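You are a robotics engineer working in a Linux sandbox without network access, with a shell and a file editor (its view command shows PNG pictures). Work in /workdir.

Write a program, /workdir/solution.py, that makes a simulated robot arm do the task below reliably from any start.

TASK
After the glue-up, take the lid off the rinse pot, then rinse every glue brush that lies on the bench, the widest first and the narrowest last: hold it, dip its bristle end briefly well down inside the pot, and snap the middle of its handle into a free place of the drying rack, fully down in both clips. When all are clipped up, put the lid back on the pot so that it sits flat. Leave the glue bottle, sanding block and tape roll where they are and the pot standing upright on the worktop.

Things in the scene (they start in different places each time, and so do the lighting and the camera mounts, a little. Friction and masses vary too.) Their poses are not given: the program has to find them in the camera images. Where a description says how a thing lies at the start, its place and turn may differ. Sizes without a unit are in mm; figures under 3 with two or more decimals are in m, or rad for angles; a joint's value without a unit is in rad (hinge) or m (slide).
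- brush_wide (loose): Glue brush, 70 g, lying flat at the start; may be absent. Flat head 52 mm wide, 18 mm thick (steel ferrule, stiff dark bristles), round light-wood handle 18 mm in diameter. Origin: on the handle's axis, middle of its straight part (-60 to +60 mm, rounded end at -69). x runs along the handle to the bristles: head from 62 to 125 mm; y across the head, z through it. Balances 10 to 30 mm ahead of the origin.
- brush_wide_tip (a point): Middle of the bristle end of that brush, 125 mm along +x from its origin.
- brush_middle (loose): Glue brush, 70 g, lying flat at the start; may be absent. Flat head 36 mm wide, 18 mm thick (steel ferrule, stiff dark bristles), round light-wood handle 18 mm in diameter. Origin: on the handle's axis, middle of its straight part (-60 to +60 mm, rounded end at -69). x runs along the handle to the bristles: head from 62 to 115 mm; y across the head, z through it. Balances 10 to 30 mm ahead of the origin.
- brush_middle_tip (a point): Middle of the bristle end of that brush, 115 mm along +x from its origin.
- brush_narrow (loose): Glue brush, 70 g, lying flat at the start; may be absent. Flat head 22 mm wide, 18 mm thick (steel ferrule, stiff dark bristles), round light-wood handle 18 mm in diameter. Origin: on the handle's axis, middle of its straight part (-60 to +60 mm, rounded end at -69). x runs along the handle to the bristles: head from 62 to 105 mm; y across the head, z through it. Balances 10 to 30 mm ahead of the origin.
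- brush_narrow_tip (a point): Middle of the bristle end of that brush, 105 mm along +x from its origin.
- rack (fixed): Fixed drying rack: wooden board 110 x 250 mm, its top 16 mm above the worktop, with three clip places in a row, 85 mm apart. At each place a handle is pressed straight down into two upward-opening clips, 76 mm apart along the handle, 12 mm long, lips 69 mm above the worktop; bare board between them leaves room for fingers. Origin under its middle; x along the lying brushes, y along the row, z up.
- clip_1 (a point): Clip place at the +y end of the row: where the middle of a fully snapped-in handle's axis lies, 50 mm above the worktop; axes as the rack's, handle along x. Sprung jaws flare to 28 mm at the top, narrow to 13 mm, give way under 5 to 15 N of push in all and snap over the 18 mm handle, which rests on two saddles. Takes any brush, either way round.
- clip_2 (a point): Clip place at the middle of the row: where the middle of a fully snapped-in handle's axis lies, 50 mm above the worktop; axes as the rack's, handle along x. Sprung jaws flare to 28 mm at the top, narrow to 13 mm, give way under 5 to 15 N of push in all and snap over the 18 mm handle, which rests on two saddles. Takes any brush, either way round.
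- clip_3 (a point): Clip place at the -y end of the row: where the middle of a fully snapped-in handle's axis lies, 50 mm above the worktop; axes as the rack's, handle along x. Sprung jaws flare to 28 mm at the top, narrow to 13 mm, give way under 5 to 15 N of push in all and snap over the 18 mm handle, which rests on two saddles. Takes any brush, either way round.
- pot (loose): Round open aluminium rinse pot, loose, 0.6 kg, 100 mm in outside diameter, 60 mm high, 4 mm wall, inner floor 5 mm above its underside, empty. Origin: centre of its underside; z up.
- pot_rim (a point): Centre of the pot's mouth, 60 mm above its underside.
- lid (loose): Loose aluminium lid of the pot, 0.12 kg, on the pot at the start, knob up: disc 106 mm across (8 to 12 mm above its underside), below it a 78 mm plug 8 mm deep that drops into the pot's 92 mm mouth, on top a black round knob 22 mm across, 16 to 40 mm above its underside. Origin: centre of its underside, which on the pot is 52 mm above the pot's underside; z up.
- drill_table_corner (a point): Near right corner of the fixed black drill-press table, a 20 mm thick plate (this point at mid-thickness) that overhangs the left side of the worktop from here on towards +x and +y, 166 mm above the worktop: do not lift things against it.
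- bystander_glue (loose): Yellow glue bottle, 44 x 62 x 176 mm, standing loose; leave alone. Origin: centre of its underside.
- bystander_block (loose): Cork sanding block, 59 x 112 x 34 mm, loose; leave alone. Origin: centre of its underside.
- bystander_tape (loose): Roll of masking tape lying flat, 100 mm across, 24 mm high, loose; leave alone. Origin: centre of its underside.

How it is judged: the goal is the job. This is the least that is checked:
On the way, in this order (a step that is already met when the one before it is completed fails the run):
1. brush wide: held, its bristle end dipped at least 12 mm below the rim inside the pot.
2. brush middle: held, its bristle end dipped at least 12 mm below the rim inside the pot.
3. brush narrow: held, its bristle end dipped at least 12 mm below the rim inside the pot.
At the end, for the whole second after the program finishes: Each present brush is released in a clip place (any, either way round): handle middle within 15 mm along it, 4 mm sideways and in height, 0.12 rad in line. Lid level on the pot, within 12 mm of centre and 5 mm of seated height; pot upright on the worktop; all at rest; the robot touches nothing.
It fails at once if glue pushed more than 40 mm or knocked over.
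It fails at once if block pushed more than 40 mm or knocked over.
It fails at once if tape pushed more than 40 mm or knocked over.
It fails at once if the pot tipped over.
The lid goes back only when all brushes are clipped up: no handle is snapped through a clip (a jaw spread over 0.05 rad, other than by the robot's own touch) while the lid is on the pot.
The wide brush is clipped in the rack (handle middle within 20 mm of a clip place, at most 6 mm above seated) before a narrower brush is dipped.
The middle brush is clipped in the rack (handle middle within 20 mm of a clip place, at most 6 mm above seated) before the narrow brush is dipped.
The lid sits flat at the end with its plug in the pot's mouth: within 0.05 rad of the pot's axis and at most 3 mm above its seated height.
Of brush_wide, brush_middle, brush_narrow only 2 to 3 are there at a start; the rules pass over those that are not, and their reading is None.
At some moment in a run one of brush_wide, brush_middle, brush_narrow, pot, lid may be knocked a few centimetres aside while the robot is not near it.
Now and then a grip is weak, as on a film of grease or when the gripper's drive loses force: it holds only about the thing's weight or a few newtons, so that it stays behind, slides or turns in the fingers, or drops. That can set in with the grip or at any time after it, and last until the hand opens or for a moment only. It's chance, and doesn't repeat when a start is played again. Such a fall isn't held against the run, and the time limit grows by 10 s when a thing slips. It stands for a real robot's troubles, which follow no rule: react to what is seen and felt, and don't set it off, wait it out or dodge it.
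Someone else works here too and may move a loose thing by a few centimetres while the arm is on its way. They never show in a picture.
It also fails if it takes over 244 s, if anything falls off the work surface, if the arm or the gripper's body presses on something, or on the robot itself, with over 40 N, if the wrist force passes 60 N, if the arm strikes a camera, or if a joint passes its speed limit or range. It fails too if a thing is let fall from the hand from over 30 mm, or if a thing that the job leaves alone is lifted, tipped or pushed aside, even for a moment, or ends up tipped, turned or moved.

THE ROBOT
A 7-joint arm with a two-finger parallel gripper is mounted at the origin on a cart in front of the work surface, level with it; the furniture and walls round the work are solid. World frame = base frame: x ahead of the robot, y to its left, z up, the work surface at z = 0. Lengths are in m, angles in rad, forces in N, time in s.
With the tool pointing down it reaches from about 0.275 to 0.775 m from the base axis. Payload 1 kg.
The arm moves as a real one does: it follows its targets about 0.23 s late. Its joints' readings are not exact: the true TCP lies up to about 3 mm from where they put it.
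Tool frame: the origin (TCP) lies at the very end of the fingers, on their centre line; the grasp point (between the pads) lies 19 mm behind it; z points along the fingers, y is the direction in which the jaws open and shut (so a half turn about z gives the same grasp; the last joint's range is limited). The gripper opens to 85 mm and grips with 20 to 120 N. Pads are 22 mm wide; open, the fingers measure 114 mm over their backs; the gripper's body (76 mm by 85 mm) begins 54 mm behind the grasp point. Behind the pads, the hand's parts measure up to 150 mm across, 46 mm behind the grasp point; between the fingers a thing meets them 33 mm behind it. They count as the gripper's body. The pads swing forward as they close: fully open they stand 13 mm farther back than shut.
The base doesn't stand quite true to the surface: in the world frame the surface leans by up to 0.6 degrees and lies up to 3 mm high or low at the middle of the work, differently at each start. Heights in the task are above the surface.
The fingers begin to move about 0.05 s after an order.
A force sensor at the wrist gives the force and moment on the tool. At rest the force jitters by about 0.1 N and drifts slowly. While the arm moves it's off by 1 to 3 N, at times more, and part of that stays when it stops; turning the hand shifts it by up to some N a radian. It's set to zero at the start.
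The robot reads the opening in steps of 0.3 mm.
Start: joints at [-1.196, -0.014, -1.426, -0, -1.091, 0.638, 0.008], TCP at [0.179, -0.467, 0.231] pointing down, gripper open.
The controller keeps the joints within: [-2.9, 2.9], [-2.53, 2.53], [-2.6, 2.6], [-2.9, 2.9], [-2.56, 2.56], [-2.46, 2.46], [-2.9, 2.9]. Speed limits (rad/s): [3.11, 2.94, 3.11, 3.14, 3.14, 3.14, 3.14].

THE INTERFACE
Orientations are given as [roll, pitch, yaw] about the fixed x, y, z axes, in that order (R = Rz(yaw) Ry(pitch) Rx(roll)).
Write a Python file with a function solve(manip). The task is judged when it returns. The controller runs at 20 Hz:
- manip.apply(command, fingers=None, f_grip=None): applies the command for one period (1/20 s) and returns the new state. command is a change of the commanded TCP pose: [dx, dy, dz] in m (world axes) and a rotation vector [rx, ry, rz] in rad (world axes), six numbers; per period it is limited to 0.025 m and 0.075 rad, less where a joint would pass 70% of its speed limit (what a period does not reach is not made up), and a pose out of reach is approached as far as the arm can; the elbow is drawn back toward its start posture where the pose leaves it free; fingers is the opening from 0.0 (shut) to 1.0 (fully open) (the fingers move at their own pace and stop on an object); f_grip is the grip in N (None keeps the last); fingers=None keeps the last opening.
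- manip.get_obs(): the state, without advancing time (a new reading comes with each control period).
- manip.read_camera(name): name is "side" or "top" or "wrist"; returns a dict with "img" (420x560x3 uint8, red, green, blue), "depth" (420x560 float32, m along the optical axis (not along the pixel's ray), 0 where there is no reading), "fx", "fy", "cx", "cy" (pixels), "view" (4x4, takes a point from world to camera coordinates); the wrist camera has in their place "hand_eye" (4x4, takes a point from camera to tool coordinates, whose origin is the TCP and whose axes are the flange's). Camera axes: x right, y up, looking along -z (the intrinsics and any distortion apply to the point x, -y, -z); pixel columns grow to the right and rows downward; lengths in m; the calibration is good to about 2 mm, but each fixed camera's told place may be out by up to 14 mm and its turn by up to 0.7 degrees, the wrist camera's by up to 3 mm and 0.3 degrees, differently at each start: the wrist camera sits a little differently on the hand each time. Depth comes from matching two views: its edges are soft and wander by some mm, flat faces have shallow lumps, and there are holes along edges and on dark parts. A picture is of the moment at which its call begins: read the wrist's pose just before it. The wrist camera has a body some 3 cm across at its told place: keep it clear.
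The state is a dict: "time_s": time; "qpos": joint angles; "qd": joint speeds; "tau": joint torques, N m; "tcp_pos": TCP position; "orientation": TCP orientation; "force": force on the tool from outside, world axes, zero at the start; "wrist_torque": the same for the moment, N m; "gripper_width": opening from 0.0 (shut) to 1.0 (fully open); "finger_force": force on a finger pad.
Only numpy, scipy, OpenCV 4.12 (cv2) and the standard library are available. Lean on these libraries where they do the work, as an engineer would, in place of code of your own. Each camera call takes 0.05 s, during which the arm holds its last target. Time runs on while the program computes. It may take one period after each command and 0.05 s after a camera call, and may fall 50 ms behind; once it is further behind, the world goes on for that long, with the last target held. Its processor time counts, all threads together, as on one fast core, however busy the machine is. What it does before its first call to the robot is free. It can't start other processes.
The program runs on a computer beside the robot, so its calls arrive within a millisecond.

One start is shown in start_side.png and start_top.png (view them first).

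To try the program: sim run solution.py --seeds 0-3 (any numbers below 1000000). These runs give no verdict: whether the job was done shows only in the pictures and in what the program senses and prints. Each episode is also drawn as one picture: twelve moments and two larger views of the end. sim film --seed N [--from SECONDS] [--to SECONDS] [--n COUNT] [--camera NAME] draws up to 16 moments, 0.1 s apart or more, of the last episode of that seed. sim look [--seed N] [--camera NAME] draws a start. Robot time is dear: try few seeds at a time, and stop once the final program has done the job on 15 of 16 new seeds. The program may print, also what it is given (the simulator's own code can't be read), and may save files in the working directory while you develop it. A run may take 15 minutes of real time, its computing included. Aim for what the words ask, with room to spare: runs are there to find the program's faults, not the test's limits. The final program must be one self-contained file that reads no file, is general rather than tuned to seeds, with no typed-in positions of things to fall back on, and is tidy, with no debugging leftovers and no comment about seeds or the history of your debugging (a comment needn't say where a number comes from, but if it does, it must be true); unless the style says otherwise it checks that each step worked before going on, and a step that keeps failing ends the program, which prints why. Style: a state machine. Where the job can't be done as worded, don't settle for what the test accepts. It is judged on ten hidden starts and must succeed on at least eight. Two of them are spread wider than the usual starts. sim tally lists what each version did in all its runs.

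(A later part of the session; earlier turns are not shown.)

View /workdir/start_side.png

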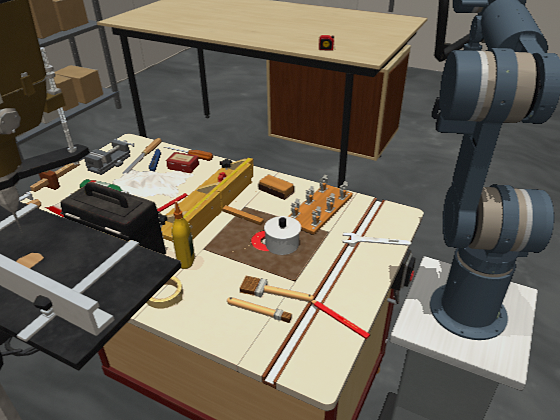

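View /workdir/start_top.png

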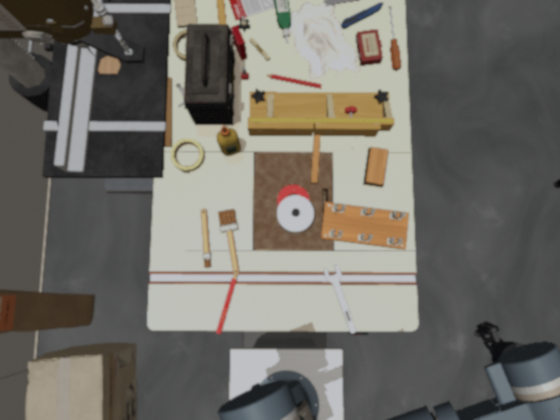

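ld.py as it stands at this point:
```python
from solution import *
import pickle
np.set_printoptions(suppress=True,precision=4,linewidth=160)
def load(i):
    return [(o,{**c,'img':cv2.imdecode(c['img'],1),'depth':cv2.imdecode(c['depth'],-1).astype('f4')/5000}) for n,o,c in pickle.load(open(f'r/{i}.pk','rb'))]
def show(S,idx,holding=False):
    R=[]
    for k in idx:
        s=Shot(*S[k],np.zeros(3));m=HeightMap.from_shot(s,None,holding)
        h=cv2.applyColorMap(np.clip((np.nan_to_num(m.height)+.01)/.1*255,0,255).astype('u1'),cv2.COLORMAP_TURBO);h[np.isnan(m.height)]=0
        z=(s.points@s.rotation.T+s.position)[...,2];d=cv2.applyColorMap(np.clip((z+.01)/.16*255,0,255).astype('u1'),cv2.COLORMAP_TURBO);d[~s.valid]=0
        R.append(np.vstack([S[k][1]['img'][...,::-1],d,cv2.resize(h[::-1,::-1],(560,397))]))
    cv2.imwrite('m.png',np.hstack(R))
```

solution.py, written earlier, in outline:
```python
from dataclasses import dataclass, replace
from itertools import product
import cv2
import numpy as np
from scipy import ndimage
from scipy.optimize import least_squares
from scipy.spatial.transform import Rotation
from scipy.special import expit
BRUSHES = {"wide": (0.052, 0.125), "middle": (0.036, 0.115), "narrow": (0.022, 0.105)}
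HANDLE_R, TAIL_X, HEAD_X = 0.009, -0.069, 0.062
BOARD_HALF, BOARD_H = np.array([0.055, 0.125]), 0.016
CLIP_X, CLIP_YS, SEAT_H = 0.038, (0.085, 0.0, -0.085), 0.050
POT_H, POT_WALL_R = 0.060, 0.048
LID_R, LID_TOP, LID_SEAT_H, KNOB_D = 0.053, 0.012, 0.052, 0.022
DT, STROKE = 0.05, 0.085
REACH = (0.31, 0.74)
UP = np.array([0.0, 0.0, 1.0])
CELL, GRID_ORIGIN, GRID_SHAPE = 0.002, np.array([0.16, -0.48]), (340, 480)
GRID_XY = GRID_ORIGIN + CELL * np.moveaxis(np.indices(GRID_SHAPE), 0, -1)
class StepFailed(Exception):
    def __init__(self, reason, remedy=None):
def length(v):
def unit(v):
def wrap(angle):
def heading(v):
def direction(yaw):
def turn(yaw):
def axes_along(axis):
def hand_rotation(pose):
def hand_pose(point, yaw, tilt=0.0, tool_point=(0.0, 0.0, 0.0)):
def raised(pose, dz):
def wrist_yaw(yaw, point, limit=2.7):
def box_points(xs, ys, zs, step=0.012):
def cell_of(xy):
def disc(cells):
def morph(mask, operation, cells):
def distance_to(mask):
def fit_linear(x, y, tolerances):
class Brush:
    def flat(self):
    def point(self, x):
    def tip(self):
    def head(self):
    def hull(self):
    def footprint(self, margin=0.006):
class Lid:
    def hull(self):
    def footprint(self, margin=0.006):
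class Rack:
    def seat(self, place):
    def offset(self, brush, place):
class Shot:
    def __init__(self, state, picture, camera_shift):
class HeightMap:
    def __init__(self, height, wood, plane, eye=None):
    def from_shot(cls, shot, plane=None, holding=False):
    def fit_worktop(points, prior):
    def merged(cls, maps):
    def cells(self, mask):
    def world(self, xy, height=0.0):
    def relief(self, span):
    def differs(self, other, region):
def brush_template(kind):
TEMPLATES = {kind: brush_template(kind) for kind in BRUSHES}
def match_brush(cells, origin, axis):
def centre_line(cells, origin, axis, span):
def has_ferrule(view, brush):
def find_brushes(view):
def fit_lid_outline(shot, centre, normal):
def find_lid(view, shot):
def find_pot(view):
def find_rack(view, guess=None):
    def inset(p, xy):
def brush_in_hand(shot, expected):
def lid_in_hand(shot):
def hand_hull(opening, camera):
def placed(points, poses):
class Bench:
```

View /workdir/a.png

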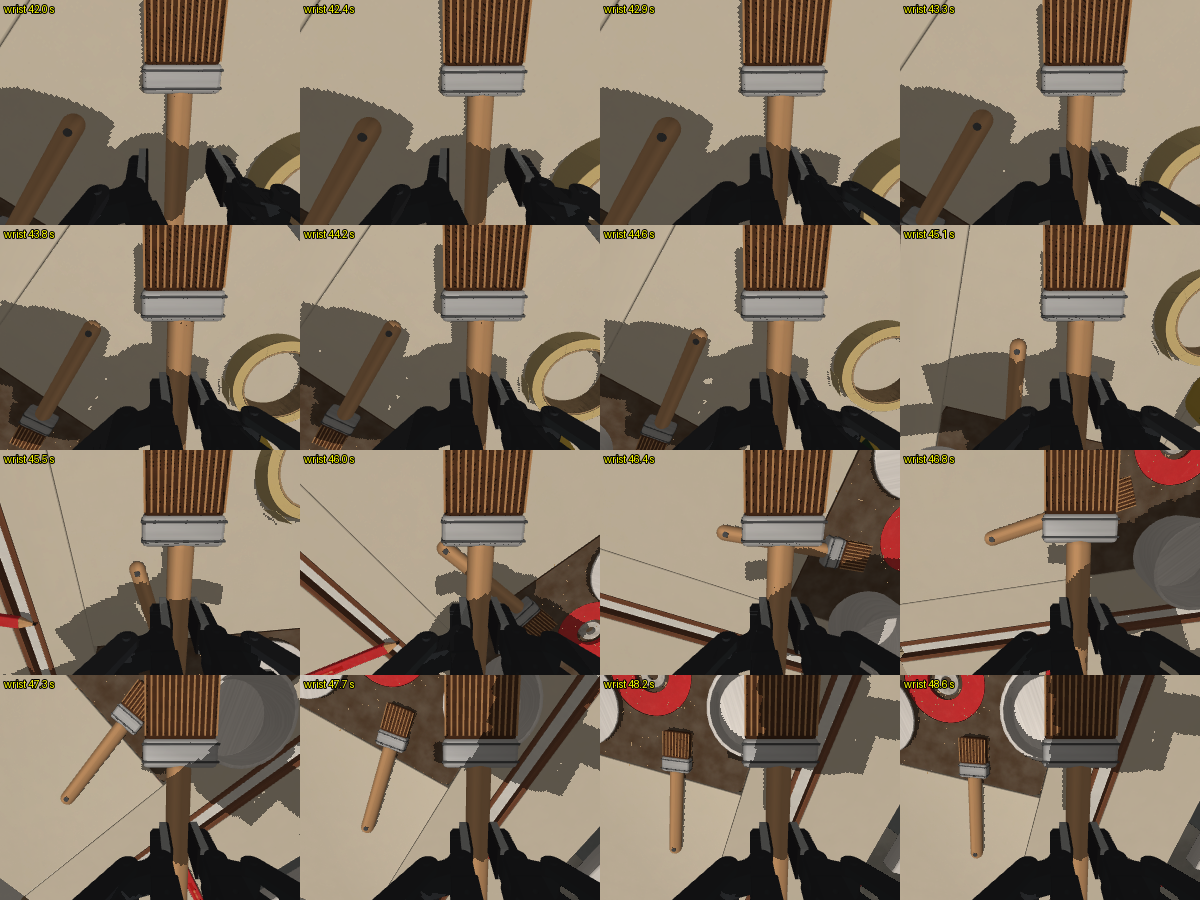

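```bash
cd /workdir; cut -c1-200 r/4628.txt | sed -n 12,75p; python3 - <<'E'
from ld import *
import solution
hf=solution.has_ferrule
def h(v,b): r=hf(v,b);print('  cand',b,r);return r
solution.has_ferrule=h
S=load(26262);T=load(76947);U=load(4628)
for s in(S[64],S[65],T[40]):
    print(len(find_brushes(HeightMap.from_shot(Shot(*s,np.zeros(3))))))
show([S[64],T[40],T[34]],[0,1,2])
E
```

View /workdir/m.png

```text
   lower 0.0044 maxF [1.3 0.8 7.5] endF [-1.1 -0.6  7.2] dxy [0. 0.]
32.0 lid down 0.0004 at [0.418  0.114  0.0024]
33.1 == park_lid ok wide
33.1 grasp (array([0.5756, 0.3208, 0.0085, 2.8272, 0.25  ]), 0.044, np.True_) Brush(kind='wide', origin=array([0.6149, 0.3081, 0.0114]), axis=array([-0.951 ,  0.3092,  0.0002]), match=np.float64(0.878
36.4 grasp (array([0.5708, 0.3156, 0.0076, 2.8343, 0.25  ]), 0.044, np.True_) Brush(kind='wide', origin=array([0.6101, 0.3031, 0.0122]), axis=array([-0.9531,  0.3025, -0.0002]), match=np.float64(0.884
   grip w 0.0157 dF [-2.   0.7 11.6] max [ 3.7  0.9 11.9]
41.8 held #16 True [-0.0408  0.      0.0055] [ 0.9708  0.     -0.2398] ff 54 w 0.0154 q [ 0.7  0.3 -1.4 -0.2 -0.8  0.4 -2.1]
41.8 == grasp_brush ok wide
41.8 held #17 True [-0.0408  0.      0.0057] [ 0.9705  0.     -0.2411] ff 54 w 0.0154 q [ 0.7  0.3 -1.4 -0.2 -0.8  0.4 -2.1]
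45.3 held #19 True [-0.0408  0.      0.0057] [ 0.9703  0.     -0.2418] ff 54 w 0.0154 q [ 0.1 -0.2 -1.9 -0.2 -1.1  0.3 -1.5]
   lower None maxF [0.4 0.6 0.5] endF [-0.3  0.3  0.2] dxy [0. 0.]
49.5 == lay_brush_down ok wide
49.5 grasp (array([ 0.406 , -0.11  ,  0.0033,  1.5708,  0.    ]), 0.029, np.True_) Brush(kind='wide', origin=array([ 0.406 , -0.12  ,  0.0108]), axis=array([0., 1., 0.]), match=1.0, height=0.009)
51.0 grasp (array([ 0.4071, -0.1251,  0.0032, -1.5812,  0.    ]), 0.029, np.True_) Brush(kind='wide', origin=array([ 0.4071, -0.1201,  0.0109]), axis=array([ 0.0104,  0.9999, -0.001 ]), match=np.float
   grip w 0.0157 dF [-2.7  0.5 17.3] max [ 3.9  1.3 17.7]
58.1 held #22 True [-0.006  0.    -0.008] [-0.9997 -0.     -0.0246] ff 54 w 0.0157 q [-0.3 -0.1 -1.9 -0.  -1.1  0.3  1.3]
58.1 == grasp_brush ok wide
63.9 held #25 True [-0.0058  0.     -0.0079] [-0.9997 -0.     -0.023 ] ff 54 w 0.0157 q [-0.2  0.4 -1.1  0.  -0.9  0.7 -2. ]
63.9 pot [ 0.5913 -0.0269  0.003 ]
65.8 held #26 True [-0.0059  0.     -0.0078] [-0.9997 -0.     -0.0228] ff 54 w 0.0157 q [-0.5  0.7 -1.   0.8 -1.   1.1 -2.1]
67.5 held #27 True [-0.0058  0.     -0.008 ] [-0.9996 -0.     -0.0271] ff 54 w 0.0157 q [-0.5  0.7 -1.1  0.8 -0.9  1.  -2.2]
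70.5 held #29 True [-0.0057  0.     -0.0078] [-0.9998 -0.     -0.0218] ff 54 w 0.0157 q [-0.2  0.4 -1.1  0.  -0.9  0.8 -2. ]
70.5 == dip_brush ok wide
76.6 held #31 True [-0.0057  0.     -0.008 ] [-0.9997 -0.     -0.0261] ff 54 w 0.0157 q [-0.3  0.3 -1.3 -0.  -0.9  0.6  2.6]
   lower None maxF [1.5 3.1 5.1] endF [ 1.1 -3.1 -2.2] dxy [ 0. -0.] Fz [ 0  0  0  0  0  0  0  1  2  4  5  5  4  3  1  1  0 -1 -2]
   lower 0.0059 maxF [ 3.7  3.8 16.5] endF [-3.4 -1.1 16.3] dxy [ 0.     -0.0001] Fz [-2 -2 -2 -2 -1  0  2  4  9 11 14 17 16 16]
82.0 == clip_brush ok wide
   place 1 #32 wide 0.80 [ 0.0008 -0.      0.0003  0.0017] True
86.3 == check_clip ok wide
86.3 grasp (array([ 0.424 ,  0.2436,  0.0061, -0.1677,  0.    ]), 0.044, np.True_) Brush(kind='middle', origin=array([0.4141, 0.2453, 0.0124]), axis=array([ 0.986 , -0.167 ,  0.0009]), match=np.float6
89.0 grasp (array([ 0.4262,  0.2426,  0.003 , -0.171 ,  0.    ]), 0.044, np.True_) Brush(kind='middle', origin=array([0.4164, 0.2443, 0.0107]), axis=array([ 0.9854, -0.1701,  0.0006]), match=np.float6
   grip w 0.0157 dF [-0.5 -0.9 -0.3] max [ 3.5  1.3 16.1]
94.0 == recover ok middle
94.0 grasp (array([ 0.436 ,  0.2407,  0.0044, -0.1711,  0.    ]), 0.044, np.True_) Brush(kind='middle', origin=array([0.4261, 0.2424, 0.0029]), axis=array([ 0.9854, -0.1703, -0.0001]), match=1.0, heig
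95.2 grasp (array([ 0.4224,  0.2413,  0.003 , -0.1824,  0.    ]), 0.044, np.True_) Brush(kind='middle', origin=array([0.4126, 0.2431, 0.0107]), axis=array([ 0.9834, -0.1814,  0.    ]), match=np.float6
   grip w 0.0157 dF [-1.8 -0.9 16.5] max [ 3.4  1.5 16.8]
99.6 held #37 True [-0.01    0.     -0.0088] [0.9999 0.     0.0135] ff 54 w 0.0157 q [ 0.5  0.  -1.7 -0.  -1.   0.4  0.7]
99.6 == grasp_brush ok middle
101.8 held #39 True [-0.01    0.     -0.0087] [0.9999 0.     0.0135] ff 54 w 0.0157 q [ 0.1  0.2 -1.4 -0.  -1.   0.6  1.4]
101.8 pot [ 0.5907 -0.0248  0.0023]
103.6 held #40 True [-0.01    0.     -0.0087] [0.9999 0.     0.0126] ff 54 w 0.0157 q [-0.5  0.7 -1.   0.8 -1.   1.1  1. ]
105.2 held #41 True [-0.01    0.     -0.0087] [0.9999 0.     0.0129] ff 54 w 0.0157 q [-0.5  0.8 -1.1  0.8 -0.9  1.   0.9]
108.1 held #43 True [-0.01    0.     -0.0088] [0.9999 0.     0.0138] ff 54 w 0.0157 q [ 0.1  0.2 -1.4  0.  -1.   0.6  1.4]
108.1 == dip_brush ok middle
110.6 held #45 True [-0.01    0.     -0.0088] [0.9999 0.     0.0149] ff 54 w 0.0157 q [-0.2  0.2 -1.5  0.  -1.   0.5 -0.4]
   lower None maxF [1.2 2.9 5.2] endF [ 1.1 -2.8 -1.9] dxy [0. 0.] Fz [ 0  0  0  0  0  0  0  0  1  3  5  5  5  4  2  0  0 -1 -2]
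   lower 0.0055 maxF [ 4.   3.7 16.7] endF [-3.8 -1.4 16.4] dxy [-0.     -0.0001] Fz [-2 -2 -2 -3 -2 -2 -1  1  5  9 12 15 16 16]
116.1 == clip_brush ok middle
   place 1 #46 wide 0.79 [ 0.0007 -0.0003  0.0004  0.0014] True
   place 0 #46 middle 0.75 [-0.0001 -0.0004  0.0004  0.0018] True
117.7 == check_clip ok middle
119.9 lid #47 Lid(origin=array([0.4184, 0.1141, 0.0017]), axis=array([-0.004 , -0.0074,  1.    ])) h 0.00016258167397538393
119.9 grasp (array([0.4184, 0.114 , 0.0177, 0.095 , 0.    ]), 0.05, np.True_) Lid(origin=array([0.4184, 0.1141, 0.0017]), axis=array([-0.004 , -0.0074,  1.    ]))
   grip w 0.0202 dF [-1.8 -1.7 18. ] max [ 1.8  4.  18. ]
124.2 held #49 True [-0.0006 -0.0005  0.0158] [ 0.0011  0.004  -1.    ] ff 49 w 0.0202 q [ 0.3 -0.1 -1.9  0.  -1.1  0.4  0.2]
124.2 == grasp_lid ok None
125.7 held #51 True [-0.0006 -0.0005  0.0159] [-0.0016  0.0045 -1.    ] ff 49 w 0.0202 q [-0.1  0.  -1.5  0.  -1.   0.6 -0. ]
125.7 pot [ 0.5894 -0.0264  0.0026]
   lower None maxF [0.2 0.5 0.4] endF [0.2 0.1 0.1] dxy [0. 0.]
   lower 0.0045 maxF [1.  0.6 6.3] endF [-0.8  0.1  6. ] dxy [0. 0.]
130.8 lid down 0.0005 at [ 0.5894 -0.0264  0.0546]
131.9 == cover_pot ok None
133.1 lid #52 Lid(origin=array([ 0.5903, -0.0264,  0.0542]), axis=array([-0.0057, -0.0087,  0.9999])) h 0.05223229993408803
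133.1 == check_lid ok None
  cand Brush(kind='narrow', origin=array([ 0.5821, -0.1548,  0.0496]), axis=array([-0.9991, -0.0413,  0.0065]), match=np.float64(0.8139807278872448), height=0.009) False
  cand Brush(kind='wide', origin=array([ 0.5541, -0.2397,  0.0497]), axis=array([-0.9992, -0.0409, -0.0023]), match=np.float64(0.5785044188393268), height=0.009) True
  cand Brush(kind='middle', origin=array([ 0.5441, -0.072 ,  0.0498]), axis=array([ 0.9991,  0.0414, -0.0018]), match=np.float64(0.7571060824433562), height=0.009) True
2
  cand Brush(kind='narrow', origin=array([ 0.582 , -0.1544,  0.0496]), axis=array([-0.9992, -0.0385,  0.0049]), match=np.float64(0.8211848047526643), height=0.009) False
  cand Brush(kind='middle', origin=array([ 0.545 , -0.0717,  0.0499]), axis=array([ 0.9989,  0.0458, -0.0023]), match=np.float64(0.7300264775220652), height=0.009) True
  cand Brush(kind='wide', origin=array([ 0.5537, -0.2398,  0.0497]), axis=array([-0.9988, -0.0496,  0.0003]), match=np.float64(0.7524491833288791), height=0.009) True
2
  cand Brush(kind='narrow', origin=array([ 0.486 , -0.1435,  0.0499]), axis=array([ 0.9977, -0.067 ,  0.0046]), match=np.float64(0.7067733399766748), height=0.009) False
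  cand Brush(kind='middle', origin=array([ 0.5112, -0.2293,  0.05  ]), axis=array([ 0.9976, -0.0699, -0.0009]), match=np.float64(0.7376127902937243), height=0.009) True
1
```

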